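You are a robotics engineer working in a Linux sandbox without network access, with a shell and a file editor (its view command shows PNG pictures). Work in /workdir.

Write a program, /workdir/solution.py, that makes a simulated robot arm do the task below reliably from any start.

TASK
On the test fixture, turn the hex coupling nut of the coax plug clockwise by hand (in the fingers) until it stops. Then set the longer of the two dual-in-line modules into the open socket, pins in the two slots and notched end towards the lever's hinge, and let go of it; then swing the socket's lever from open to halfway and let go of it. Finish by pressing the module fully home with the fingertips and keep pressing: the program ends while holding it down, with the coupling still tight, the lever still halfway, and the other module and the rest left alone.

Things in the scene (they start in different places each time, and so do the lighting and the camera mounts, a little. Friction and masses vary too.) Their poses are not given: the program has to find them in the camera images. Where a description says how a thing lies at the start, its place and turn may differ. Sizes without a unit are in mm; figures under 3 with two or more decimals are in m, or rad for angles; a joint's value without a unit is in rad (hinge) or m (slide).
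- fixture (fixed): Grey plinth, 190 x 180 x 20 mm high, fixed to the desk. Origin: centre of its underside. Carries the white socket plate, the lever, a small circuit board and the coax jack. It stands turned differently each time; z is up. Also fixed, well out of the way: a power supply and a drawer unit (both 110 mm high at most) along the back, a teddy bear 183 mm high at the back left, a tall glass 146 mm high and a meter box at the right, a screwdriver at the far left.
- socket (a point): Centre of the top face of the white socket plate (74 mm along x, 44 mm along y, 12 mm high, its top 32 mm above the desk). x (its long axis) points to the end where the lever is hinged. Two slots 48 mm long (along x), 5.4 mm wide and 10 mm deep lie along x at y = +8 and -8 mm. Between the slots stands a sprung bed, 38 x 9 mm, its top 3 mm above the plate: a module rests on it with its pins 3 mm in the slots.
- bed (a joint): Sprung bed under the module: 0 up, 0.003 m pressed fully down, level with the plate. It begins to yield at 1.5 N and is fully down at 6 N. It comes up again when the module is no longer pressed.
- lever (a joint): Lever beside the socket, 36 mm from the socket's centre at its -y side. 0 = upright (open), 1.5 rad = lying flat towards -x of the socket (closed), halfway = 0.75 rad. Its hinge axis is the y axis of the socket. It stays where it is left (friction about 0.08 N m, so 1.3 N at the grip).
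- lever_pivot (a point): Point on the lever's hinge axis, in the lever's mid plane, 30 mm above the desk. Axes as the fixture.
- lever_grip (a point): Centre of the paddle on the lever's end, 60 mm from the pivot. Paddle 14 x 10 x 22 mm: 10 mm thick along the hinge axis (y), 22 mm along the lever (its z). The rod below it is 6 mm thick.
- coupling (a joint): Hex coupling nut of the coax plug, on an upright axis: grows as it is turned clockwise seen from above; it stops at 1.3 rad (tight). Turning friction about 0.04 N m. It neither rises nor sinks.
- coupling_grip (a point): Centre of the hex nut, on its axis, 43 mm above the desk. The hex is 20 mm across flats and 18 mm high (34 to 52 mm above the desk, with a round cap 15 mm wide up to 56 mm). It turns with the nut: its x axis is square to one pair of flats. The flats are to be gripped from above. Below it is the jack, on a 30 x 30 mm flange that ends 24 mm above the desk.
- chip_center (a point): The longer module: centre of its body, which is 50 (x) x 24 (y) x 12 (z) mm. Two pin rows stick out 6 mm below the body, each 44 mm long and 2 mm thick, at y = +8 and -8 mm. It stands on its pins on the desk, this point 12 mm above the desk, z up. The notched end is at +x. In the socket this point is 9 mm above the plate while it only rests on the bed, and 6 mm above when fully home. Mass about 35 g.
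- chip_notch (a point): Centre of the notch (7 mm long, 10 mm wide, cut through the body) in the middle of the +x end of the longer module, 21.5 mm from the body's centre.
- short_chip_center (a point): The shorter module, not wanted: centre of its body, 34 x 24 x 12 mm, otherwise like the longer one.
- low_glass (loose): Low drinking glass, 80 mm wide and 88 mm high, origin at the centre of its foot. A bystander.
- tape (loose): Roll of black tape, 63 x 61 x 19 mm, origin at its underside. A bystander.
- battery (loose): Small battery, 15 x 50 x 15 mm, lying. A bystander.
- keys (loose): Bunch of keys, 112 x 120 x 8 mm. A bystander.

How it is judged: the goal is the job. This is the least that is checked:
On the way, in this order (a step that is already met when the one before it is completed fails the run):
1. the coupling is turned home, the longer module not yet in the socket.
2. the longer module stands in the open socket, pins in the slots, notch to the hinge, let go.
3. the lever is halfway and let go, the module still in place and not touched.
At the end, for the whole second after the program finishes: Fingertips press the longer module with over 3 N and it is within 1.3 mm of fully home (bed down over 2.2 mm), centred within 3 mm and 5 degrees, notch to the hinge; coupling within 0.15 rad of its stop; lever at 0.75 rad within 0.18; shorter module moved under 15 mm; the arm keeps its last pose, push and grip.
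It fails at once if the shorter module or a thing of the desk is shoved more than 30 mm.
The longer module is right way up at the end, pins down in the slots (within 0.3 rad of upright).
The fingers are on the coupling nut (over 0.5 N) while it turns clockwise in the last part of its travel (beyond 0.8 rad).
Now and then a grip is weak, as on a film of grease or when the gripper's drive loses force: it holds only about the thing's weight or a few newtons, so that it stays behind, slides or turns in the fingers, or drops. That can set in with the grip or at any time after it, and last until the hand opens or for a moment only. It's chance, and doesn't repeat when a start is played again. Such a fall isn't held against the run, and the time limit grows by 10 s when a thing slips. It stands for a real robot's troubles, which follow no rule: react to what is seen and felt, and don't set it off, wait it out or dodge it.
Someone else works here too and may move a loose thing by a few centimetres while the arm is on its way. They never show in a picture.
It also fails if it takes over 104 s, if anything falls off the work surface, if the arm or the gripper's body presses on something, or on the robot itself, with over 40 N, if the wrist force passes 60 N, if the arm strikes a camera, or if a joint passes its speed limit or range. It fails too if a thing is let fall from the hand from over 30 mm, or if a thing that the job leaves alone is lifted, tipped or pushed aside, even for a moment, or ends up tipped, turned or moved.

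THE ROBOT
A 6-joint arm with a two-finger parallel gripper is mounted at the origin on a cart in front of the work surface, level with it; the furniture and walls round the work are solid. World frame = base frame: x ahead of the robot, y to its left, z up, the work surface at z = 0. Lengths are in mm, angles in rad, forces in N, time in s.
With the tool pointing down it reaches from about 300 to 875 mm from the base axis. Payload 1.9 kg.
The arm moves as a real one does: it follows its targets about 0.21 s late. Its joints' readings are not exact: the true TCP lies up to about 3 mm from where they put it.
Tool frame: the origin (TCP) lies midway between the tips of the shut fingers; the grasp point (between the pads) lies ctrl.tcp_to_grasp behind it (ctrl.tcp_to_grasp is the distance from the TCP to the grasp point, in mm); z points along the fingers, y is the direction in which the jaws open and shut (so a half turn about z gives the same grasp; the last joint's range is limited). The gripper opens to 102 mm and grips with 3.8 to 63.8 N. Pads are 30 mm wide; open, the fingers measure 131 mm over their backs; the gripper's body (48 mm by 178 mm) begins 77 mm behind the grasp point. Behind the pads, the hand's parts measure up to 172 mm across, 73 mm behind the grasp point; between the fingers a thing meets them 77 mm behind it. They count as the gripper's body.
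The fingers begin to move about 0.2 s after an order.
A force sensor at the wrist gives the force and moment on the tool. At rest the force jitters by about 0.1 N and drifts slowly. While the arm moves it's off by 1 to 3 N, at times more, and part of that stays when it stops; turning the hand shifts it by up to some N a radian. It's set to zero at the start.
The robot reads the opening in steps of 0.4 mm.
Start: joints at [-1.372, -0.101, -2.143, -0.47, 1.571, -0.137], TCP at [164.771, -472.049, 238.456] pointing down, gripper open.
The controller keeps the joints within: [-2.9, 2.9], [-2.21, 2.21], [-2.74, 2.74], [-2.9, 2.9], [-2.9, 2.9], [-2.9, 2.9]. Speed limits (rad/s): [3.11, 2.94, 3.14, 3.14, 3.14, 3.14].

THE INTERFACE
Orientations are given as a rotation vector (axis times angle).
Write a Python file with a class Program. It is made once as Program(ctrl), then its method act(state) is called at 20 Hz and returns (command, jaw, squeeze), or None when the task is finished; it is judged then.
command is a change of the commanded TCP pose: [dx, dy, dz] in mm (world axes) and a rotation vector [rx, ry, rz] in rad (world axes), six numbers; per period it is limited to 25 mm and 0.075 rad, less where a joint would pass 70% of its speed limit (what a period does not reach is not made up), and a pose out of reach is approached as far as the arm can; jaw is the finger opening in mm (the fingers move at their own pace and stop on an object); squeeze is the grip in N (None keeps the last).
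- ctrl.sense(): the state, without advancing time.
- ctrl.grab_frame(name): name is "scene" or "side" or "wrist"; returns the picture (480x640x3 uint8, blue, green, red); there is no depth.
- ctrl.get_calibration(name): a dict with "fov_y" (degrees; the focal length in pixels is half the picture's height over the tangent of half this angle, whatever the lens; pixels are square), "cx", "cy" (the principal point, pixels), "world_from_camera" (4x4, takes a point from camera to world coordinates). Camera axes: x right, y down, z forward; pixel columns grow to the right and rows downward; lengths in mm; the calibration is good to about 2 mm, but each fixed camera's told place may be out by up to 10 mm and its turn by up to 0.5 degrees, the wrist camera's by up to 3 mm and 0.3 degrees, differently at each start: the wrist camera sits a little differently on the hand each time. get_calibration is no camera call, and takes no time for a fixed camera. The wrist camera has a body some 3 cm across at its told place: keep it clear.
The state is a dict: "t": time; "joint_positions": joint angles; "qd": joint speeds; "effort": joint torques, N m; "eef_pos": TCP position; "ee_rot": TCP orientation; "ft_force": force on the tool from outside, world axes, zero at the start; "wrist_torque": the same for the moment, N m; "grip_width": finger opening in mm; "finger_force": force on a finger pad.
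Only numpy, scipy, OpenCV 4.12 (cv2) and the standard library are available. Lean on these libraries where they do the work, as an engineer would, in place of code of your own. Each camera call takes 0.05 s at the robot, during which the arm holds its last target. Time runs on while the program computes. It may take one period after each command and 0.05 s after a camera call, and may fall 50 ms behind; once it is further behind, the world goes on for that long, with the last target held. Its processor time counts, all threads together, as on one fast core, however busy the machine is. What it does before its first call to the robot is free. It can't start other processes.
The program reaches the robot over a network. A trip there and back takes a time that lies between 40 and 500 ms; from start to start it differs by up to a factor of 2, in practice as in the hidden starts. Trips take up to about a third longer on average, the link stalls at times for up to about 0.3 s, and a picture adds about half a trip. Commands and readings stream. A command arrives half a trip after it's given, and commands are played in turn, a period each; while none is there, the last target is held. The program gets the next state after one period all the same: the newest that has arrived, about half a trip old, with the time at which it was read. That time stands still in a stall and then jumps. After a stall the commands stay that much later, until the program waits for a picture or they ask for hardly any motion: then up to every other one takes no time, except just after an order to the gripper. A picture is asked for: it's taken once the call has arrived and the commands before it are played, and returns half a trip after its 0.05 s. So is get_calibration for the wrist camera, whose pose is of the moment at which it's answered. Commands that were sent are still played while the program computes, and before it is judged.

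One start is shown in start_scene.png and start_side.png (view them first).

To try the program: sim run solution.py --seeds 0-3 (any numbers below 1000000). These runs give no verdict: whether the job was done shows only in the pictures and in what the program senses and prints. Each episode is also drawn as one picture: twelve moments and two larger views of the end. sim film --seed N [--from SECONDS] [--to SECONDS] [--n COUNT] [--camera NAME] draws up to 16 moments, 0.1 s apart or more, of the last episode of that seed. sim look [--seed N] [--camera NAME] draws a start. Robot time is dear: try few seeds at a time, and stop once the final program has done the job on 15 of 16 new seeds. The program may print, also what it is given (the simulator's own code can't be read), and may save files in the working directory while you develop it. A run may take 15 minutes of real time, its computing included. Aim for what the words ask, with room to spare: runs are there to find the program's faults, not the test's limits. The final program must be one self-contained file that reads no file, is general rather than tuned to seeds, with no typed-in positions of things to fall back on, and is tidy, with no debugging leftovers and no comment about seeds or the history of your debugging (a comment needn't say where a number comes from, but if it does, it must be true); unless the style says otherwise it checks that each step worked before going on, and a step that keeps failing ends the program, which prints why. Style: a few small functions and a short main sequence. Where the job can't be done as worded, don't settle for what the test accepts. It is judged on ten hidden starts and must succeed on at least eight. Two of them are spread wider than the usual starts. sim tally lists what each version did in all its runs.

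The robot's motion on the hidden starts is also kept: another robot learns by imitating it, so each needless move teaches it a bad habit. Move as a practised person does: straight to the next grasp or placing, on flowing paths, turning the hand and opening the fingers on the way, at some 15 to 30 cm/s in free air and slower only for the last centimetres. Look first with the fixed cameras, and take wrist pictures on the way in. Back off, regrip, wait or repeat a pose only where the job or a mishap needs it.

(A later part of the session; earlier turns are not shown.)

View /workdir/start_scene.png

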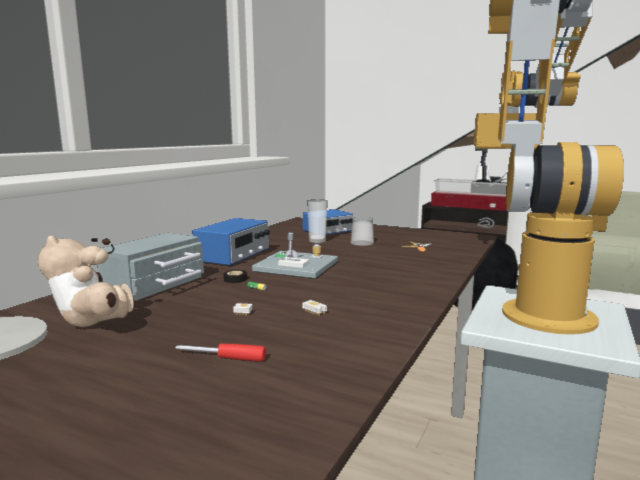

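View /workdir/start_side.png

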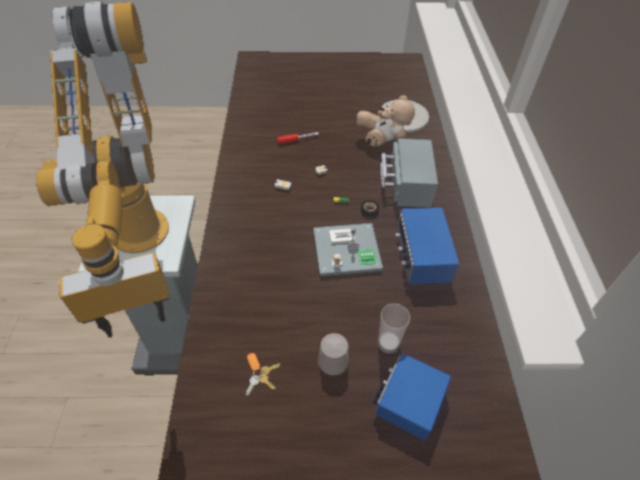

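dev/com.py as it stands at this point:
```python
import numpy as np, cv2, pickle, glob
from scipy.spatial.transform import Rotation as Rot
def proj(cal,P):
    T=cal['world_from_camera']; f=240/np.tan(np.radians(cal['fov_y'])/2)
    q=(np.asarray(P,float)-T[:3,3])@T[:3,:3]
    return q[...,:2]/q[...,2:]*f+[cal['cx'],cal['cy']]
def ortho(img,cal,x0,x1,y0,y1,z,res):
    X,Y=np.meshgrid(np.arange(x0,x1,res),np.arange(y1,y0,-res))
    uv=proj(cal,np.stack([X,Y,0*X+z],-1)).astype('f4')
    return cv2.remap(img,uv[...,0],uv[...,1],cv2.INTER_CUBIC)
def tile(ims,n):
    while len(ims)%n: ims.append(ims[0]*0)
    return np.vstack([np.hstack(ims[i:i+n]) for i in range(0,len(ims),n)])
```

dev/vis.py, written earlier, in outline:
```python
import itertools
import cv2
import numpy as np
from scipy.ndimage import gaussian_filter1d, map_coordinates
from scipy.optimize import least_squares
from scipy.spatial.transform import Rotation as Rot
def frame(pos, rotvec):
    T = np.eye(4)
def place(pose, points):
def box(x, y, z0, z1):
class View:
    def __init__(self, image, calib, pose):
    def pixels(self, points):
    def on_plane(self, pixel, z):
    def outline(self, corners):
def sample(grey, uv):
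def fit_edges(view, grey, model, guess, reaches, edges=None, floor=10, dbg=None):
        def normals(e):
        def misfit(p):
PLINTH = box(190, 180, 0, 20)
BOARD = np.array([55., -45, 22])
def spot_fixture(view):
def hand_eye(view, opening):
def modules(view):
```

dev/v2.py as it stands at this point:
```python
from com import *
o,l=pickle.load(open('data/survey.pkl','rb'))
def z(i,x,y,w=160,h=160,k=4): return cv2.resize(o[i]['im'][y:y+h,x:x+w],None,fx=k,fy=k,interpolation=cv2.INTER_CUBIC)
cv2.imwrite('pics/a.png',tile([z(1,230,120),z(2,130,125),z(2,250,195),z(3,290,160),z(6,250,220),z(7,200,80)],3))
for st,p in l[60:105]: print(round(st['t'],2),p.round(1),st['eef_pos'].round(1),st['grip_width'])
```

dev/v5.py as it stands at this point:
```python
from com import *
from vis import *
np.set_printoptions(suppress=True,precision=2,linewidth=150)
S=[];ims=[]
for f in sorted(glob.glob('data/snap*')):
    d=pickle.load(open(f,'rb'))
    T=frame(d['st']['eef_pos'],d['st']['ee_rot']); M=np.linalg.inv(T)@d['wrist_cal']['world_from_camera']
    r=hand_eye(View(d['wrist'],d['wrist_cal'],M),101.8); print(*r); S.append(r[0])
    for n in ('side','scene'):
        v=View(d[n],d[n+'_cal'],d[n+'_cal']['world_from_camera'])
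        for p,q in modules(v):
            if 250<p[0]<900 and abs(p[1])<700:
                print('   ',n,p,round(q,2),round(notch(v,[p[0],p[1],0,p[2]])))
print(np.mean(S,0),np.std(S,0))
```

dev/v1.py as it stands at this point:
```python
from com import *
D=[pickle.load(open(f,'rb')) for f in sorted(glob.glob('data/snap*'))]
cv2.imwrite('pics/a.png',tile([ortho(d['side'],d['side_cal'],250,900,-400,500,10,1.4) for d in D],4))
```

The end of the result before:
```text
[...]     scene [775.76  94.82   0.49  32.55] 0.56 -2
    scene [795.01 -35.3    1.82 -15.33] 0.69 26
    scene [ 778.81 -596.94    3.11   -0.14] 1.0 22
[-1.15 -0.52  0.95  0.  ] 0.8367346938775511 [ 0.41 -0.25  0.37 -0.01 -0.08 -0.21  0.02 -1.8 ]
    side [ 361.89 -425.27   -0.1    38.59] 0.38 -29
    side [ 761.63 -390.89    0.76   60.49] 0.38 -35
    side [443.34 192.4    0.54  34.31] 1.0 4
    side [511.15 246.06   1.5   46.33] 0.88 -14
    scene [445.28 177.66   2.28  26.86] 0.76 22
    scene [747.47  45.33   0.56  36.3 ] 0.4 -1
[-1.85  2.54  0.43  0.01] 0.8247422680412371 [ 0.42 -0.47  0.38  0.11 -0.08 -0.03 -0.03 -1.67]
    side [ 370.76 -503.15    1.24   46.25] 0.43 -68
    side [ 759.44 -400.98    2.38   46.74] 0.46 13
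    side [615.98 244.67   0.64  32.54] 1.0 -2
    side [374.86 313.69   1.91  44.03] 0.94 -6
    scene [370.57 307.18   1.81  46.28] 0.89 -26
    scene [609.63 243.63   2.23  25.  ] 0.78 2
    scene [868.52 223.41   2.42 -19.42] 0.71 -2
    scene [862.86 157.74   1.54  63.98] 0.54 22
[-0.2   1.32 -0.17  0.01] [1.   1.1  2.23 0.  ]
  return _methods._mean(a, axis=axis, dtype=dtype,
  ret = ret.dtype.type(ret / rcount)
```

```bash
cd /workdir; cat >> dev/vis.py <<'E'

GRID = 1.5
def top_view(view, centre, z, half):
    ticks = np.arange(-half, half + 1) * GRID
    x, y = np.meshgrid(centre[0] + ticks, centre[1] + ticks)
    uv = view.pixels(np.stack([x, y, np.full_like(x, z)], -1)).astype(np.float32)
    return cv2.remap(view.image, uv, None, cv2.INTER_LINEAR)

def module_sketch(length, yaw, lean, blur, side=.6):
    a = length / 2
    body = [[-a, -12], [a, -12], [a, -5], [a - 7, -5], [a - 7, 5], [a, 5], [a, 12], [-a, 12]]
    lid = [[LID[0]-LID[1], -7], [LID[0]+LID[1], -7], [LID[0]+LID[1], 7], [LID[0]-LID[1], 7]]
    image = np.full((3 * 57, 3 * 57, 3), (45, 52, 70), np.uint8)
    layers = [(body, depth, (220*side,)*3) for depth in range(12, 0, -2)] + [(body, 0, (215, 220, 220)), (lid, 0, (120, 200, 230))]
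    for shape, depth, colour in layers:
        xy = place([*(lean * depth), 0, yaw], np.c_[shape, np.zeros(len(shape))])[:, :2]
        cv2.fillPoly(image, [np.rint(xy * 3 / GRID + 85).astype(np.int32)], colour)
    return cv2.GaussianBlur(cv2.resize(image, (57, 57), interpolation=cv2.INTER_AREA), (0, 0), blur / GRID).astype(np.float32)
LID=[-2,8]
def match(view, spot, side=.6, k=.8):
    patch = top_view(view, spot, 18, 38)
    ray = view.pose[:3, 3] - np.r_[spot, 18]
    out = []
    for length in (50, 34):
        for yaw in np.arange(0, 2 * np.pi, np.pi / 18):
            _, score, _, at = cv2.minMaxLoc(cv2.matchTemplate(patch, module_sketch(length, yaw, ray[:2] / ray[2], k*np.linalg.norm(ray) / view.focal, side), cv2.TM_CCOEFF_NORMED))
            out.append((score, length, yaw, *(spot + (np.array(at) - 10) * GRID)))
    return np.array(out)
E
cat > dev/v5.py <<'E'
from com import *
from vis import *
import time,vis
np.set_printoptions(suppress=True,precision=3,linewidth=150)
o,l=pickle.load(open('data/survey.pkl','rb'))
d=o[6]; v=View(d['im'],d['cal'],d['cal']['world_from_camera'])
p,q=modules(v)[0]; print(p,q)
X,Y=np.meshgrid(np.arange(-40,40,1/6),np.arange(20,-20,-1/6))
uv=v.pixels(place([p[0],p[1],0,p[2]],np.stack([X,Y,0*X+18],-1))).astype('f4')
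im=cv2.remap(d['im'],uv[...,0],uv[...,1],cv2.INTER_CUBIC); im[::30,::3]=(0,0,255); im[::3,::30]=(0,0,255); im[:,240]=255,0,0
ims=[]
for f in sorted(glob.glob('data/snap*')):
    d=pickle.load(open(f,'rb'));n='side'
    v=View(d[n],d[n+'_cal'],d[n+'_cal']['world_from_camera'])
    for p,q in modules(v):
        t=time.time();m=match(v,p[:2]); b=m[m[:,0].argmax()]
        other=m[(m[:,1]!=b[1]),0].max(); flip=m[(m[:,1]==b[1])&(np.cos(m[:,2]-b[2])<0),0].max()
        print(b,round(b[0]-other,3),round(b[0]-flip,3),round(time.time()-t,2))
        if b[0]>.85 and b[1]==50:
            ray=v.pose[:3,3]-[b[3],b[4],18]
            ims+=[cv2.resize(x[::-1].astype('u1'),(240,240)) for x in(top_view(v,b[3:],18,28),module_sketch(50,b[2],ray[:2]/ray[2],2.8))]
    print()
ims+=[im[:,:240],im[:,240:]]
cv2.imwrite('pics/a.png',tile(ims,6))
E
python3 dev/v5.py
```

View /workdir/pics/a.png

```text
[603.586 378.082   1.685  49.323] 0.9285714285714286
[   0.666   50.       2.618  753.177 -396.376] 0.062 0.002 0.63
[   0.682   50.       1.92   346.575 -365.122] 0.032 0.033 0.57
[   0.838   50.       0.175  126.663 -150.798] 0.072 0.007 0.55
[  0.977  34.      5.585 482.3   195.809] 0.056 0.005 0.53
[  0.971  50.      4.887 598.363 382.641] 0.08 0.002 0.63
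[   0.611   34.       5.061 -192.039  590.69 ] 0.016 0.007 0.65
[   0.596   34.       5.236 -145.457  598.515] 0.003 0.013 0.53

[   0.619   50.       2.618  370.112 -410.456] 0.05 0.02 0.53
[   0.64    50.       5.76   764.333 -407.123] 0.059 0.002 0.53
[   0.367   50.       0.349  -46.221 -226.31 ] 0.096 0.01 0.53
[  0.491  50.      1.396 -28.35  -93.829] 0.007 0.004 0.53
[  0.981  34.      1.222 427.021 204.588] 0.043 0.01 0.54
[  0.975  50.      4.538 619.632 229.252] 0.1 0.003 0.54

[   0.609   50.       2.793  403.726 -390.661] 0.049 0.015 0.53
[   0.696   50.       2.618  770.657 -388.866] 0.059 0.003 0.53
[   0.641   50.       0.873  463.702 -364.488] 0.02 0.04 0.53
[  0.981  34.      5.934 465.734 212.739] 0.09 0.006 0.54
[   0.643   50.       1.571 -192.347  283.274] 0.084 0.001 0.55
[  0.982  50.      2.269 607.647 312.234] 0.092 0.009 0.54
[   0.66    50.       1.92  -177.732  567.763] 0.048 0.025 0.53
[  0.591  50.      4.014 815.229 513.96 ] 0.02 0.005 0.53
[   0.585   50.       1.92  -131.8    574.39 ] 0.035 0.014 0.53
[   0.54    50.       2.094 -214.088  650.246] 0.027 0.007 0.53
[   0.528   50.       5.061 -163.574  646.438] 0.024 0.007 0.53

[   0.677   50.       2.618  765.665 -403.365] 0.058 0.003 0.54
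[  0.982  34.      0.873 460.698 208.681] 0.073 0.01 0.54
[  0.976  50.      1.745 577.545 297.684] 0.085 0.012 0.54
[  0.712  34.      2.618 891.931 492.844] 0.021 0.007 0.58

[   0.663   50.       2.443  377.    -437.961] 0.028 0.055 0.54
[   0.701   50.       2.618  757.856 -394.558] 0.067 0.001 0.55
[  0.985  50.      3.84  512.144 148.495] 0.125 0.007 0.54
[  0.974  34.      6.109 578.613 298.887] 0.071 0.007 0.54
[   0.497   50.       2.094 -227.926  631.568] 0.025 0.007 0.54

[   0.707   50.       1.396  391.904 -437.154] 0.041 0.053 0.56
[   0.656   50.       2.618  756.535 -400.994] 0.072 0.001 0.54
[   0.6     50.       0.     629.769 -349.025] 0.084 0.001 0.54
[  0.983  34.      0.524 460.577 171.704] 0.086 0.008 0.54
[  0.978  50.      4.887 660.204 264.261] 0.079 0.004 0.53
[   0.599   50.       5.061 -172.064  632.602] 0.045 0.007 0.55
[   0.609   50.       2.094 -225.265  642.712] 0.051 0.02 0.54

[   0.626   50.       0.873  411.462 -433.03 ] 0.026 0.047 0.53
[   0.625   50.       5.236  772.617 -390.834] 0.062 0.001 0.53
[  0.981  34.      1.745 606.911 290.305] 0.047 0.011 0.53
[  0.976  50.      0.175 447.531 297.348] 0.146 0.007 0.53
[   0.55    50.       1.92  -150.631  665.418] 0.068 0.014 0.53
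[   0.102   50.       3.316 -757.335 1327.673] 0.068 0.012 0.54
[   0.277   50.       3.491 -784.773 1391.652] 0.027 0.0 0.54

[   0.699   50.       1.92   379.42  -433.559] 0.035 0.028 0.54
[   0.587   50.       0.175  620.269 -424.23 ] 0.08 0.001 0.54
[   0.694   50.       2.618  756.225 -393.329] 0.063 0.0 0.55
[  0.976  34.      0.175 456.633 173.607] 0.078 0.006 0.53
[  0.972  50.      4.538 531.107 217.497] 0.073 0.003 0.53

[   0.589   50.       3.142  590.149 -404.821] 0.081 0.001 0.54
[   0.669   50.       5.76   754.891 -391.808] 0.071 0.002 0.53
[  0.979  34.      6.109 593.843 241.657] 0.084 0.007 0.54
[  0.981  50.      0.524 376.179 325.452] 0.132 0.007 0.53
[  0.451  50.      1.047 819.027 500.602] 0.071 0.006 0.53

[   0.721   50.       1.571  392.859 -437.742] 0.039 0.054 0.54
[   0.611   50.       3.142  558.308 -410.192] 0.092 0.001 0.52
[   0.661   50.       2.618  760.652 -411.932] 0.068 0.001 0.54
[  0.978  50.      3.316 476.64  221.248] 0.149 0.005 0.55
[  0.978  34.      0.175 619.852 259.205] 0.082 0.005 0.54
[  0.689  50.      1.571 -85.791 317.688] 0.041 0.008 0.54
[   0.552   50.       5.061 -171.3    618.036] 0.029 0.003 0.54
[   0.552   50.       1.92  -224.413  629.93 ] 0.057 0.022 0.53

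[   0.596   50.       3.142  354.394 -431.269] 0.074 0.028 0.53
[   0.646   50.       2.094  758.63  -381.887] 0.058 0.0 0.81
[  0.978  34.      0.524 444.838 190.9  ] 0.069 0.004 0.82
[  0.975  50.      1.571 511.151 246.056] 0.092 0.006 0.86
[   0.543   50.       5.236 -223.964  760.172] 0.029 0.015 0.83
[   0.444   50.       5.236 -275.854  757.504] 0.017 0.008 0.62

[   0.61    50.       3.316  382.756 -494.146] 0.075 0.011 0.53
[   0.66    50.       5.76   766.937 -396.482] 0.058 0.002 0.53
[  0.973  34.      0.698 615.984 243.171] 0.063 0.007 0.53
[   0.533   50.       4.712 -195.955  279.898] 0.076 0.003 0.55
[  0.968  50.      4.887 376.356 307.688] 0.085 0.004 0.54
[   0.871   50.       1.047 -151.999  505.885] 0.052 0.001 0.54
[   0.688   50.       1.92  -189.405  580.494] 0.031 0.01 0.53
[   0.459   34.       5.061 -142.899  590.026] 0.021 0.007 0.54
[   0.559   50.       1.92  -229.03   671.488] 0.054 0.009 0.54
[   0.545   50.       1.92  -259.125  737.504] 0.015 0.007 0.59
[   0.483   50.       5.061 -207.91   742.407] 0.014 0.006 0.84
```

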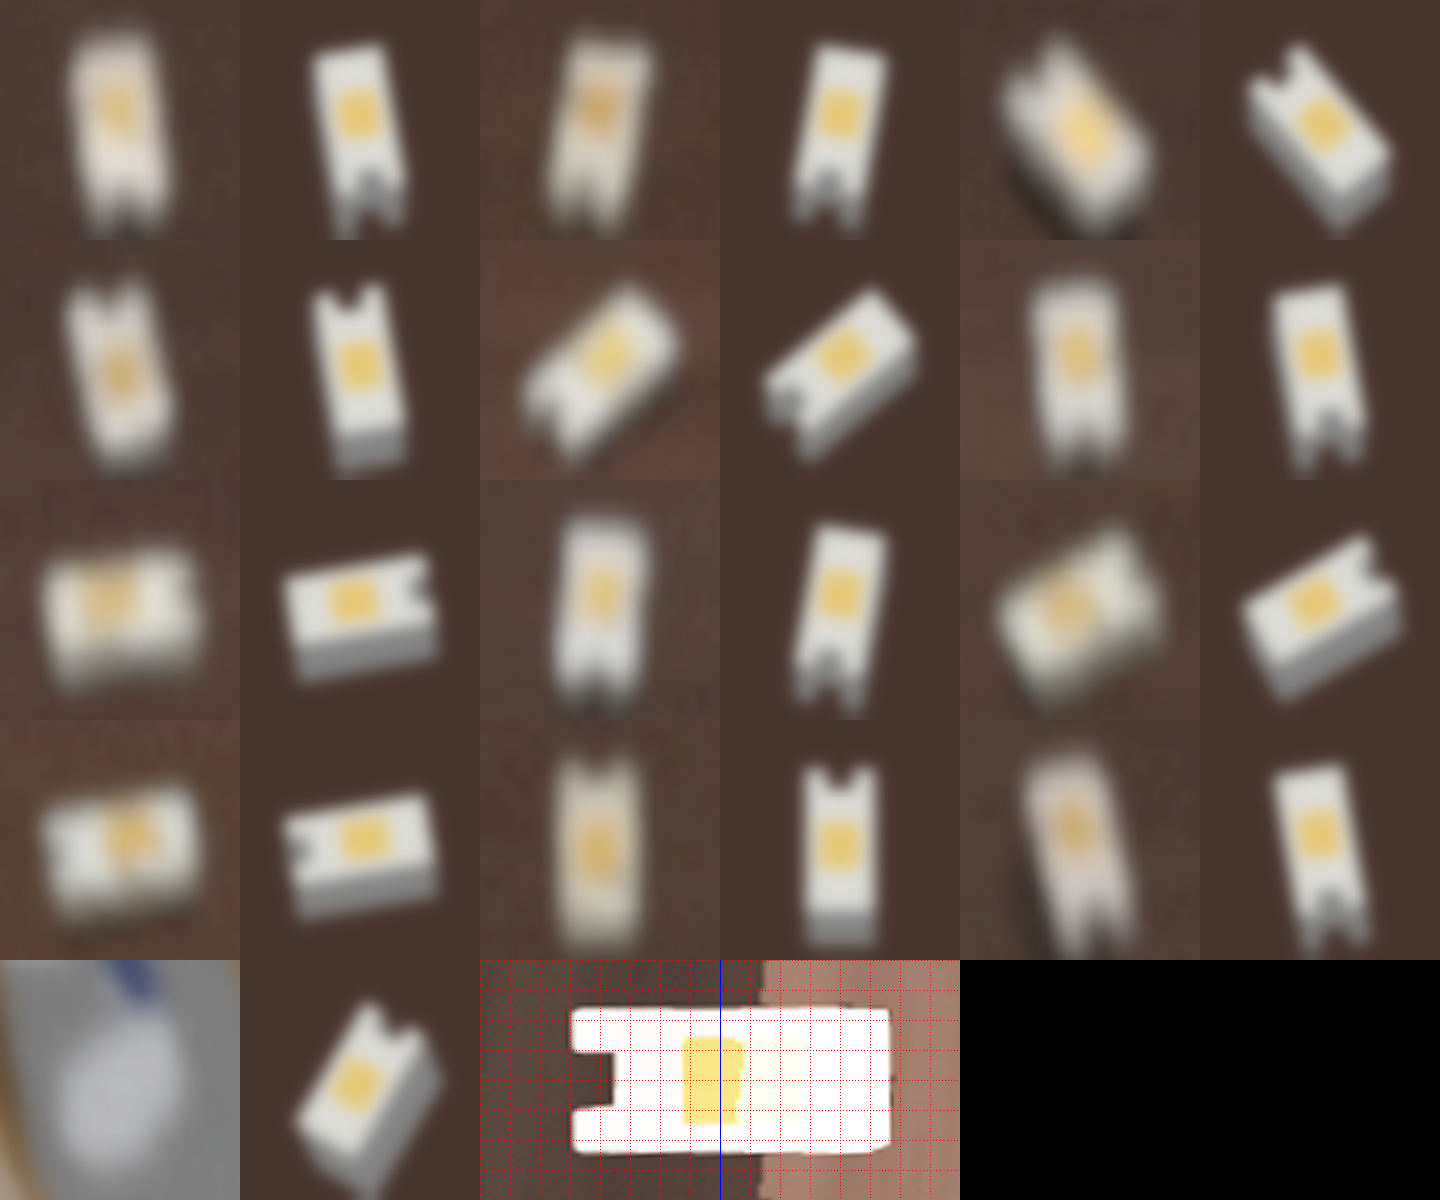

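```bash
cd /workdir; cat > solution.py <<'E'
"""Tighten the coax nut, seat the long module, set the lever halfway, press the module home.

The hand always points down, so poses of the hand and of things are (x, y, z, yaw), in mm and rad.
"""
import itertools

import cv2
import numpy as np
from scipy.interpolate import BSpline
from scipy.ndimage import gaussian_filter1d, map_coordinates
from scipy.optimize import least_squares
from scipy.spatial.transform import Rotation

PERIOD = 0.05
SHOULDER_OFFSET, WRIST_RANGE = 68, 2.8

# Points in the fixture's own frame, measured from wrist pictures.
SOCKET = np.array([-10, 40, 32])
NUT = np.array([-45, -55, 43])
PIVOT = np.array([18.5, 4, 30])
BOARD = np.array([55, -45, 22])

NUT_STOP, HEX_STEP, LEVER_HALF = 1.3, np.pi / 3, 0.75
GRIP_HEIGHT = 9      # fingertips above the pin ends of a held module
SEATED = 29          # pin ends above the desk when the module rests on the bed


class Failure(Exception):
    pass


# ---------------------------------------------------------------- geometry

def wrap(angle, period=2 * np.pi):
    return (angle + period / 2) % period - period / 2


def up(height):
    return np.array([0, 0, height, 0])


def frame(position, rotvec):
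    matrix = np.eye(4)
    matrix[:3, :3], matrix[:3, 3] = Rotation.from_rotvec(rotvec).as_matrix(), position
    return matrix


def place(pose, points):
    """World coordinates of points given in the frame of a pose."""
    c, s = np.cos(pose[3]), np.sin(pose[3])
    return np.asarray(points, float) @ np.array([[c, s, 0], [-s, c, 0], [0, 0, 1]]) + pose[:3]


def pose_on(pose, point, turn=0.0):
    return np.r_[place(pose, point), pose[3] + turn]


def box(length, width, bottom, top):
    return np.array(list(itertools.product((-length / 2, length / 2), (-width / 2, width / 2), (bottom, top))))


def on_lever(angle, points):
    """Fixture coordinates of points given on the lever."""
    return PIVOT + Rotation.from_rotvec([0, -angle, 0]).apply(points)


def arm_heading(pose):
    """The hand's yaw with the last joint at zero."""
    return np.arctan2(pose[1], pose[0]) - np.arcsin(SHOULDER_OFFSET / np.hypot(pose[0], pose[1]))


PLINTH = box(190, 180, 0, 18)  # its rounded upper edges make the outline that of a lower box
MODULE = box(50, 24, 6, 18)
PADDLE = box(14, 10, 49, 71)
HEX = np.array([[11.55 * np.cos(a), 11.55 * np.sin(a), z] for a in (np.arange(6) + 0.5) * HEX_STEP for z in (-9, 9)])


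# ---------------------------------------------------------------- vision

class View:
    """A picture and the camera that took it."""

    def __init__(self, image, calibration, pose):
        self.image, self.pose = image.astype(np.float32), pose
        self.blue, self.green, self.red = cv2.split(self.image)
        self.focal = image.shape[0] / 2 / np.tan(np.radians(calibration["fov_y"]) / 2)
        self.centre = np.array([calibration["cx"], calibration["cy"]]) - 0.5

    def pixels(self, points):
        local = (points - self.pose[:3, 3]) @ self.pose[:3, :3]
        return local[..., :2] / local[..., 2:] * self.focal + self.centre

    def on_plane(self, pixels, z):
        rays = np.insert((pixels - self.centre) / self.focal, 2, 1, axis=-1) @ self.pose[:3, :3].T
        return self.pose[:3, 3] + rays * (z - self.pose[2, 3]) / rays[..., 2:]

    def outline(self, corners):
        """Pairs of corners that form the silhouette of a convex body."""
        hull = cv2.convexHull(self.pixels(corners).astype(np.float32), returnPoints=False).ravel()
        return np.c_[hull, np.roll(hull, -1)]


def sample(grey, pixels):
    return map_coordinates(grey, [pixels[..., 1], pixels[..., 0]], order=1, mode="nearest")


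def inward(ends):
    along = ends[:, 1] - ends[:, 0]
    return np.c_[-along[:, 1], along[:, 0]] / np.linalg.norm(along, axis=1, keepdims=True)


def edge_points(view, corners, edges):
    """Pixels spread along the edges, their inward normals, and the edge each lies on."""
    ends = view.pixels(corners)[edges]
    counts = (np.linalg.norm(ends[:, 1] - ends[:, 0], axis=1) / 2).clip(1, 40).astype(int)
    which = np.repeat(np.arange(len(edges)), counts)
    share = np.concatenate([np.arange(1, n + 1) / (n + 1) for n in counts])[:, None]
    return ends[which, 0] * (1 - share) + ends[which, 1] * share, inward(ends)[which], which


def contrast(view, grey, corners, edges=None, gap=1.5):
    """Inside minus outside brightness along a model's outline."""
    points, normals, _ = edge_points(view, corners, view.outline(corners) if edges is None else edges)
    return sample(grey, points + gap * normals) - sample(grey, points - gap * normals)


def fit_outline(view, grey, model, guess, reaches, edges=None):
    """Fit model(parameters) to the edges of a bright thing; also gives the share of its outline found."""
    params = np.array(guess, float)
    for reach in reaches:
        pairs = view.outline(model(params)) if edges is None else edges
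        points, normals, which = edge_points(view, model(params), pairs)
        steps = np.arange(-reach - 2, reach + 2.1, 0.25)
        profiles = sample(grey, points[:, None] + normals[:, None] * steps[:, None])
        slopes = gaussian_filter1d(profiles, 3, order=1)[:, 8:-8]
        found, seen = points + normals * steps[8:-8][slopes.argmax(1), None], slopes.max(1) > 0.7

        def misfit(p):
            ends = view.pixels(model(p))[pairs]
            return ((found - ends[which, 0]) * inward(ends)[which]).sum(1) * seen

        params = least_squares(misfit, params, loss="cauchy", f_scale=reach / 5, x_scale="jac", max_nfev=15).x
    return params, np.mean(seen & (abs(misfit(params)) < 1))


def mount_error(view, opening):
    """How far the open fingertips appear from where the told camera mount puts them, in the tool frame."""
    half = opening / 2
    finger = np.array([[14.3, half + 9.6, -20], [14.3, half + 9.6, 0], [14.3, half + 3.6, 0],
                       [13, half, -1], [-13, half, -1]])
    edges = np.array([[1, 0], [2, 1], [4, 3], [5, 6], [6, 7], [8, 9]])
    corners, dark = np.vstack([finger, finger * [1, -1, 1]]), -100 * np.log(view.red + 10)
    shifts = [np.array([x, y, 0]) for x in np.arange(-4.5, 5) for y in np.arange(-4.5, 5)]
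    guess = max(shifts, key=lambda s: contrast(view, dark, corners + s, edges).clip(0, 40).mean())
    shift, share = fit_outline(view, -view.red, lambda s: corners + s, guess, (3, 2), edges)
    if share < 0.5:
        raise Failure("the wrist camera does not show the fingertips")
    return shift


def spot_fixture(view):
    """Rough pose of the fixture: the plinth's outline, swung round the green circuit board."""
    green = view.green > 1.25 * np.maximum(view.blue, view.red) + 10
    _, _, stats, centres = cv2.connectedComponentsWithStats(green.astype(np.uint8))
    boards = view.on_plane(centres[1:][np.argsort(-stats[1:, cv2.CC_STAT_AREA])[:2]], BOARD[2])
    poses = [np.r_[board - place([0, 0, 0, yaw], BOARD), yaw] for board in boards for yaw in np.arange(-3.1, 3.2, 0.1)]
    if not poses:
        raise Failure("the fixture is not in sight")
    grey = np.minimum(view.blue, 130)
    guess = max(poses, key=lambda p: contrast(view, grey, place(p, PLINTH), gap=4).mean())
    flat, _ = fit_outline(view, grey, lambda p: place(np.insert(p, 2, 0), PLINTH), guess[[0, 1, 3]], (5, 2))
    return np.insert(flat, 2, 0)


def locate_fixture(view, guess, reaches=(6,)):
    """Exact pose of the fixture from a wrist picture."""
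    rough, _ = fit_outline(view, np.minimum(view.blue, 130), lambda p: place(p, PLINTH), guess, reaches)
    pose, share = fit_outline(view, view.blue, lambda p: place(p, PLINTH), rough, (2, 2))
    if share < 0.45:
        raise Failure("the plinth's outline is not where it should be")
    return pose


def nut_angle(view, fixture):
    """How far the nut is turned clockwise, up to sixths of a turn."""
    gold = view.red - view.blue
    return max(np.arange(0, HEX_STEP, 0.02),
               key=lambda a: contrast(view, gold, place(pose_on(fixture, NUT, -a), HEX), gap=1).clip(0, 40).mean())


def lever_angle(view, fixture):
    def strength(angle):
        return abs(contrast(view, view.green, place(fixture, on_lever(angle, PADDLE)))).clip(0, 30).mean()
    return max(np.arange(-0.1, 1.5, 0.015), key=strength)


def module_sketch(view, pose):
    """The long module on dark wood as the camera would show it, mapped to 2 mm cells on its top's plane."""
    body = [[-25, -12], [25, -12], [25, -5], [18, -5], [18, 5], [25, 5], [25, 12], [-25, 12]]
    lid = [[-14, -7], [6, -7], [6, 7], [-14, 7]]
    ray = view.pose[:3, 3] - place(pose, [0, 0, 18])
    sketch = np.full((156, 156, 3), (45, 52, 70), np.uint8)
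    layers = [(body, depth, (170, 175, 175)) for depth in (12, 9, 6, 3)]
    for shape, depth, colour in layers + [(body, 0, (210, 220, 220)), (lid, 0, (120, 190, 225))]:
        corners = place([*(ray * depth / ray[2]), pose[3]], np.insert(shape, 2, 0, axis=1))[:, :2]
        cv2.fillPoly(sketch, [np.rint(corners * 2 + 77.5).astype(np.int32)], colour)
    sketch = cv2.resize(sketch, (39, 39), interpolation=cv2.INTER_AREA).astype(np.float32)
    return cv2.GaussianBlur(sketch, (0, 0), 0.6 * np.linalg.norm(ray) / view.focal)


def spot_module(view):
    """Likeness and rough pose of the white patch on the desk that looks most like the long module."""
    white = (np.minimum(view.green, view.red) > 140) & (view.blue > 0.45 * view.red)
    matches = [(0, None)]
    for contour in cv2.findContours(white.astype(np.uint8), cv2.RETR_EXTERNAL, cv2.CHAIN_APPROX_SIMPLE)[0]:
        centre, size, turn = cv2.minAreaRect(view.on_plane(contour[:, 0], 18)[:, :2].astype(np.float32))
        if not (38 < max(size) < 75 and 16 < min(size) < 50 and centre[0] > 0 and 280 < np.hypot(*centre) < 875):
            continue
        cells = np.stack(np.meshgrid(*(c + 2 * np.arange(-24, 25) for c in centre), [18]), -1)[:, :, 0]
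        patch = cv2.remap(view.image, view.pixels(cells).astype(np.float32), None, cv2.INTER_LINEAR)
        axis = np.radians(turn) + (size[0] < size[1]) * np.pi / 2
        for yaw in axis + np.add.outer([0, np.pi], [-0.3, -0.15, 0, 0.15, 0.3]).ravel():
            sketch = module_sketch(view, [*centre, 0, yaw])
            _, score, _, at = cv2.minMaxLoc(cv2.matchTemplate(patch, sketch, cv2.TM_CCOEFF_NORMED))
            matches.append((score, np.r_[centre + 2.0 * (np.array(at) - 5), 0, yaw]))
    return max(matches, key=lambda match: match[0])


def locate_module(view):
    score, guess = spot_module(view)
    pose, share = fit_outline(view, view.green, lambda p: place(p, MODULE), guess, (5, 2, 2))
    print("module", round(score, 3), guess, pose, share)
    return pose


# ---------------------------------------------------------------- the arm

class Arm:
    """Motion and sensing. Methods that take time are generators of one command per period."""

    def __init__(self, ctrl):
        self.ctrl, self.state = ctrl, ctrl.sense()
        tool = frame(self.state["eef_pos"], self.state["ee_rot"])
        self.target = np.r_[tool[:3, 3], np.arctan2(tool[1, 0], tool[0, 0])]
        self.jaw, self.squeeze = self.state["grip_width"], 10
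        self.lens = ctrl.get_calibration("wrist")
        told = np.linalg.inv(tool) @ self.lens["world_from_camera"]
        error = mount_error(View(ctrl.grab_frame("wrist"), self.lens, told), self.jaw)
        print("mount", error)
        self.mount = frame(-error, np.zeros(3)) @ told

    def step(self, pose):
        change, self.target = pose - self.target, np.array(pose, float)
        yield np.r_[change[:3], 0, 0, change[3]], self.jaw, self.squeeze

    def hold(self, seconds):
        for _ in range(round(seconds / PERIOD)):
            yield from self.step(self.target)

    def move(self, *poses, speed=200, turn_rate=0.9, abort=lambda: False):
        """Flow to the last pose, rounding off the ones before it. Returns whether it got there."""
        points = np.array([self.target, *poses])
        degree = min(len(poses), 2)
        knots = np.r_[[0] * degree, np.linspace(0, 1, len(points) - degree + 1), [1] * degree]
        path = BSpline(knots, points, degree)(np.linspace(0, 1, 100))
        legs = np.diff(path, axis=0)
        clock = np.r_[0, np.cumsum(np.maximum(np.linalg.norm(legs[:, :3], axis=1) / speed, abs(legs[:, 3]) / turn_rate))]
        count = int(np.hypot(clock[-1], 0.4) / PERIOD) + 1
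        for u in np.arange(1, count + 1) / count:
            if abort():
                return False
            yield from self.step([np.interp(clock[-1] * u * u * (3 - 2 * u), clock, axis) for axis in path.T])
        return True

    def settle(self, within=2.0):
        """Wait until the hand has caught up with its target."""
        for _ in range(60):
            tool = frame(self.state["eef_pos"], self.state["ee_rot"])
            turn = wrap(np.arctan2(tool[1, 0], tool[0, 0]) - self.target[3])
            if np.linalg.norm(tool[:3, 3] - self.target[:3]) < within and abs(turn) < within / 100:
                return
            yield from self.step(self.target)
        raise Failure("the arm does not reach its target")

    def set_jaw(self, opening, squeeze=None):
        """Open or shut the fingers and wait until they stop. Returns their opening."""
        self.jaw, self.squeeze = opening, squeeze or self.squeeze
        widths = [self.state["grip_width"]]
        for _ in range(30):
            yield from self.step(self.target)
            widths.append(self.state["grip_width"])
            if abs(widths[-1] - opening) < 2 or (abs(widths[-1] - widths[0]) > 2 and np.ptp(widths[-3:]) < 0.5
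                                                 and self.state["finger_force"] > 1):
                break
        return widths[-1]

    def look(self):
        """A wrist picture from the pose the hand is coming to."""
        yield from self.settle(2.5)
        before, image, after = self.state, self.ctrl.grab_frame("wrist"), self.ctrl.sense()
        position = 0.2 * before["eef_pos"] + 0.8 * after["eef_pos"]  # the picture is a little older than its reply
        return View(image, self.lens, frame(position, after["ee_rot"]) @ self.mount)

    def feel_down(self, touch_z, force):
        """Sink on to the sprung bed, expected at touch_z, ever slower as it pushes back. Returns the last push."""
        zero, push = self.state["ft_force"][2], 0
        while push < force and self.target[2] > touch_z - 6:
            speed = np.interp(push, [1, 5, 7], [3, 0.8, 0.3]) + 4 * max(self.target[2] - touch_z - 1, 0)
            yield from self.step(self.target - up(min(speed, 20) * PERIOD))
            push = self.state["ft_force"][2] - zero
        return zero


# ---------------------------------------------------------------- the job

def tighten_nut(arm, fixture):
    arm.jaw = 40
    above = pose_on(fixture, NUT + [-8, 0, 50], 0.35)
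    yield from arm.move(above + up(70), above)
    view = yield from arm.look()
    fixture = locate_fixture(view, fixture, (30, 10, 4))
    angle = wrap(nut_angle(view, fixture) - 0.35, HEX_STEP) + 0.35
    print("fixture", fixture, "nut", angle)
    grip = pose_on(fixture, NUT - [0, 0, 6], HEX_STEP / 2 - angle)
    yield from arm.move(grip + up(25), grip, speed=90)
    yield from arm.settle()
    print("nut width", (yield from arm.set_jaw(0, 20)))
    yield from arm.move(grip - [0, 0, 0, NUT_STOP - angle - 0.1])
    zero = 0
    for _ in range(30):
        yield from arm.step(arm.target - [0, 0, 0, 0.2 * PERIOD])
        if abs(arm.state["wrist_torque"][2]) > 0.2:
            break
    yield from arm.hold(0.3)
    yield from arm.set_jaw(40)
    return fixture


def grasp_for(module):
    """Hand pose to grip the module, across its width where the wrist allows, and the hand's turn on it."""
    heading = arm_heading(module)
    facing = wrap(module[3] - heading)
    turn = 0 if abs(facing) < WRIST_RANGE else -np.sign(facing) * np.pi / 2
    return np.r_[module[:3], heading + facing + turn] + up(GRIP_HEIGHT), turn


def seat_module(arm, fixture, module):
    grip, turn = grasp_for(module)
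    span = 50 if turn else 24
    arm.jaw = span + 22
    yield from arm.move(arm.target + up(110), np.r_[grip[:2], 150, grip[3]], grip + up(65))
    module = locate_module((yield from arm.look()))
    grip, turn = grasp_for(module)
    yield from arm.move(grip + up(25), grip, speed=100)
    yield from arm.settle()
    print("module width", (yield from arm.set_jaw(0, 10)))
    seat = pose_on(fixture, [*SOCKET[:2], SEATED + GRIP_HEIGHT], turn)
    yield from arm.move(grip + up(65), seat + up(40), seat + up(14))
    fixture = locate_fixture((yield from arm.look()), fixture)
    print("fixture", fixture)
    seat = pose_on(fixture, [*SOCKET[:2], SEATED + GRIP_HEIGHT], turn)
    yield from arm.move(seat + up(9))
    yield from arm.feel_down(seat[2], 1.2)
    print("seat", arm.state["eef_pos"] - seat[:3])
    yield from arm.set_jaw(span + 10)
    return fixture


def swing_lever(arm, fixture):
    ready = pose_on(fixture, [-32, PIVOT[1], 84])
    yield from arm.move(arm.target + up(35), ready)
    view = yield from arm.look()
    fixture = locate_fixture(view, fixture)
    angle = lever_angle(view, fixture)
    print("fixture", fixture, "lever", angle)
    arm.jaw = 26
    arc = [pose_on(fixture, on_lever(a, [0, 0, 60])) - up(9) for a in np.linspace(angle, LEVER_HALF, 8)]
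    yield from arm.move(arc[0], speed=90)
    yield from arm.settle()
    print("lever width", (yield from arm.set_jaw(0, 8)))
    yield from arm.move(*arc[1:], speed=45)
    yield from arm.settle()
    yield from arm.set_jaw(24)
    above = pose_on(fixture, [*SOCKET[:2], 80])
    yield from arm.move(arm.target + up(45), above + up(30), above, speed=120)
    arm.jaw = 0
    view = yield from arm.look()
    print("lever", lever_angle(view, fixture))
    return fixture


def press_module(arm, fixture):
    top = pose_on(fixture, [*SOCKET[:2], SEATED + 18])
    yield from arm.move(top + up(7), speed=80)
    zero = yield from arm.feel_down(top[2], 7.5)
    yield from arm.hold(0.6)
    print("press", arm.state["ft_force"][2] - zero, arm.state["eef_pos"] - top[:3])


def job(arm):
    lens = arm.ctrl.get_calibration("side")
    view = View(arm.ctrl.grab_frame("side"), lens, lens["world_from_camera"])
    fixture, (score, module) = spot_fixture(view), spot_module(view)
    print("side", fixture, score, module)
    fixture = yield from tighten_nut(arm, fixture)
    fixture = yield from seat_module(arm, fixture, module)
    fixture = yield from swing_lever(arm, fixture)
    yield from press_module(arm, fixture)


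class Program:
    def __init__(self, ctrl):
        self.arm = Arm(ctrl)
        self.commands = job(self.arm)

    def act(self, state):
        self.arm.state = state
        try:
            return next(self.commands, None)
        except Failure as reason:
            print("Stopped:", reason)
            return None
E
cat > dev/tail.py <<'E'

import pickle, time, os
np.set_printoptions(suppress=True, precision=3, linewidth=150)
_P, _V = Program, View
_views = []
class View(_V):
    def __init__(self, image, cal, pose):
        super().__init__(image, cal, pose); _views.append((image, cal, pose, _now[0]))
_now=[0]
class Program(_P):
    def act(self, state):
        self.__dict__.setdefault('log', []); _now[0]=state['t']
        try: out = super().act(state)
        except Exception:
            import traceback; print(traceback.format_exc()); out=None
        self.log.append((state, self.arm.target.copy(), self.arm.jaw))
        if out is None:
            pickle.dump((_views, self.log), open('/workdir/data/run_%d.pkl' % int(time.time()*1000), 'wb')); _views.clear()
        return out
E
cat > dev/run.sh <<'E'
cd /workdir; cat solution.py dev/tail.py > dev/logged.py; sim run dev/logged.py --seeds $1
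E
cat > dev/t1.py <<'E'
from com import *
import sys,time; sys.path.insert(0,'/workdir')
from solution import *
np.set_printoptions(suppress=True,precision=2,linewidth=150)
for f in sorted(glob.glob('data/snap*')):
    d=pickle.load(open(f,'rb')); t=time.time()
    T=frame(d['st']['eef_pos'],d['st']['ee_rot']); M=np.linalg.inv(T)@d['wrist_cal']['world_from_camera']
    v=View(d['side'],d['side_cal'],d['side_cal']['world_from_camera'])
    print(mount_error(View(d['wrist'],d['wrist_cal'],M),101.8),spot_fixture(v),*spot_module(v),time.time()-t)
E
python3 dev/t1.py
```

```text
[-0.89  2.25 -1.53] [ 511.87 -124.15    0.     -0.34] 0.9854542016983032 [598.02 385.04   0.     4.83] 0.2718544006347656
[-0.39 -0.55 -1.17] [578.66  14.8    0.     0.31] 0.9865877628326416 [619.95 230.24   0.     4.48] 0.32939600944519043
[-1.24  2.04 -0.36] [515.84 -35.23   0.    -0.28] 0.993558943271637 [607.26 313.88   0.     2.26] 0.32895493507385254
[ 0.97  1.48 -1.89] [558.08 -74.22   0.     0.06] 0.9828917384147644 [577.5  299.72   0.     1.77] 0.17020010948181152
[3.01 2.26 0.53] [608.51 -83.25   0.    -0.14] 0.9860296249389648 [512.91 149.25   0.     3.89] 0.1579897403717041
[1.21 1.47 1.79] [619.08 -51.88   0.    -0.29] 0.9852824211120605 [660.13 265.96   0.     4.85] 0.20242094993591309
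[ 0.67  2.32 -2.71] [507.66 -34.35   0.    -0.09] 0.9897318482398987 [447.29 298.43   0.     0.14] 0.15736174583435059
[ 0.66  0.8  -1.58] [548.75  24.33   0.    -0.19] 0.9814413785934448 [531.47 219.77   0.     4.61] 0.20477628707885742
[ 0.96  2.73 -1.35] [ 495.07 -162.08    0.      0.2 ] 0.9916218519210815 [375.55 327.95   0.     0.53] 0.3646717071533203
[ 0.45  0.67 -1.58] [ 643.86 -159.94    0.      0.2 ] 0.9889300465583801 [477.73 222.96   0.     3.32] 0.3190195560455322
[-1.15 -0.57  0.9 ] [610.16 -54.39   0.    -0.25] 0.9829592108726501 [509.8  247.79   0.     1.6 ] 0.30933475494384766
[-1.33  2.58  0.25] [505.29 -15.6    0.    -0.32] 0.9826359152793884 [374.58 309.44   0.     4.94] 0.32145261764526367
```

```bash
cd /workdir; sh dev/run.sh 0-1
cat > dev/show.py <<'E'
from com import *
import sys
fs=sorted(glob.glob('data/run_*'))[-int(sys.argv[1]):]
if len(sys.argv)>2: fs=fs[:int(sys.argv[2])]
ims=[]
for f in fs:
    V,L=pickle.load(open(f,'rb'))
    for v in V[2:]:
        im=cv2.resize(v[0][130:380,195:445],None,fx=1.5,fy=1.5,interpolation=cv2.INTER_CUBIC); cv2.putText(im,'%.1f'%v[3],(3,15),0,.5,(0,0,255)); ims.append(im)
cv2.imwrite('pics/a.png',tile(ims,5))
E
cat > dev/log.py <<'E'
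from com import *
import sys
np.set_printoptions(suppress=True,precision=2,linewidth=190)
V,L=pickle.load(open(sorted(glob.glob('data/run_*'))[-int(sys.argv[1])],'rb'))
for st,p,j in L[::int(sys.argv[4])]:
    if float(sys.argv[2])<=st['t']<=float(sys.argv[3]):
        R=Rot.from_rotvec(st['ee_rot']).as_matrix()
        print('%.2f'%st['t'],p,'e',np.r_[st['eef_pos']-p[:3],(np.arctan2(R[1,0],R[0,0])-p[3]+np.pi)%(2*np.pi)-np.pi],'F',st['ft_force'].round(1),'Tz %.3f w %.1f/%d ff %.1f'%(st['wrist_torque'][2],st['grip_width'],j,st['finger_force']))
E
python3 dev/show.py 2
```

View /workdir/pics/a.png

```text
seed 0: ran (30.19 s, 0.47 s of it while the program computed)
  peaks (forces smoothed over 0.04 s; joint_speed as a share of its limit): {'wrist_N': 47.66, 'joint_speed': 0.41}
  printed:
    mount [-0.874  2.25  -1.564]
    side [ 511.814 -124.202    0.      -0.339] 0.9854624271392822 [598.021 385.042   0.      4.827]
    fixture [ 512.954 -129.596   -3.827   -0.346] nut -0.04719755119659763
    nut width 22.020999999999997
    module 0.299 [690.286 452.059   0.      0.413] [692.858 459.439  -6.211   0.61 ] 0.1134020618556701
    module width 1.083
    fixture [ 512.925 -129.958   -3.229   -0.347]
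    seat [ 0.062 -0.175 -1.205]
    fixture [ 512.992 -129.613   -3.002   -0.347] lever -0.1
    lever width 10.107999999999999
    Stopped: the arm does not reach its target
seed 1: ran (28.94 s, 0.61 s of it while the program computed)
  peaks (forces smoothed over 0.04 s; joint_speed as a share of its limit): {'wrist_N': 54.03, 'joint_speed': 0.54}
  printed:
    mount [-0.39  -0.563 -1.175]
    side [578.684  14.925   0.      0.307] 0.9850558638572693 [620.289 230.381   0.      4.45 ]
    fixture [571.359  17.837  -3.717   0.307] nut -0.06719755119659765
    nut width 25.992
    module 0.903 [612.372 240.302   0.      4.533] [612.753 241.233  -3.608   4.535] 0.9411764705882353
    module width 23.826
    fixture [570.897  17.339  -3.618   0.308]
    seat [-0.087 -0.19   0.714]
    fixture [570.834  17.715  -3.323   0.307] lever 0.10999999999999999
    lever width 10.107999999999999
    lever 0.695
    press 9.534649396343918 [ 0.292 -0.214 -1.173]
seed 0 drawn, picture: /workdir/pics/film_17_0.png
seed 1 drawn, picture: /workdir/pics/film_17_1.png
2 run
```

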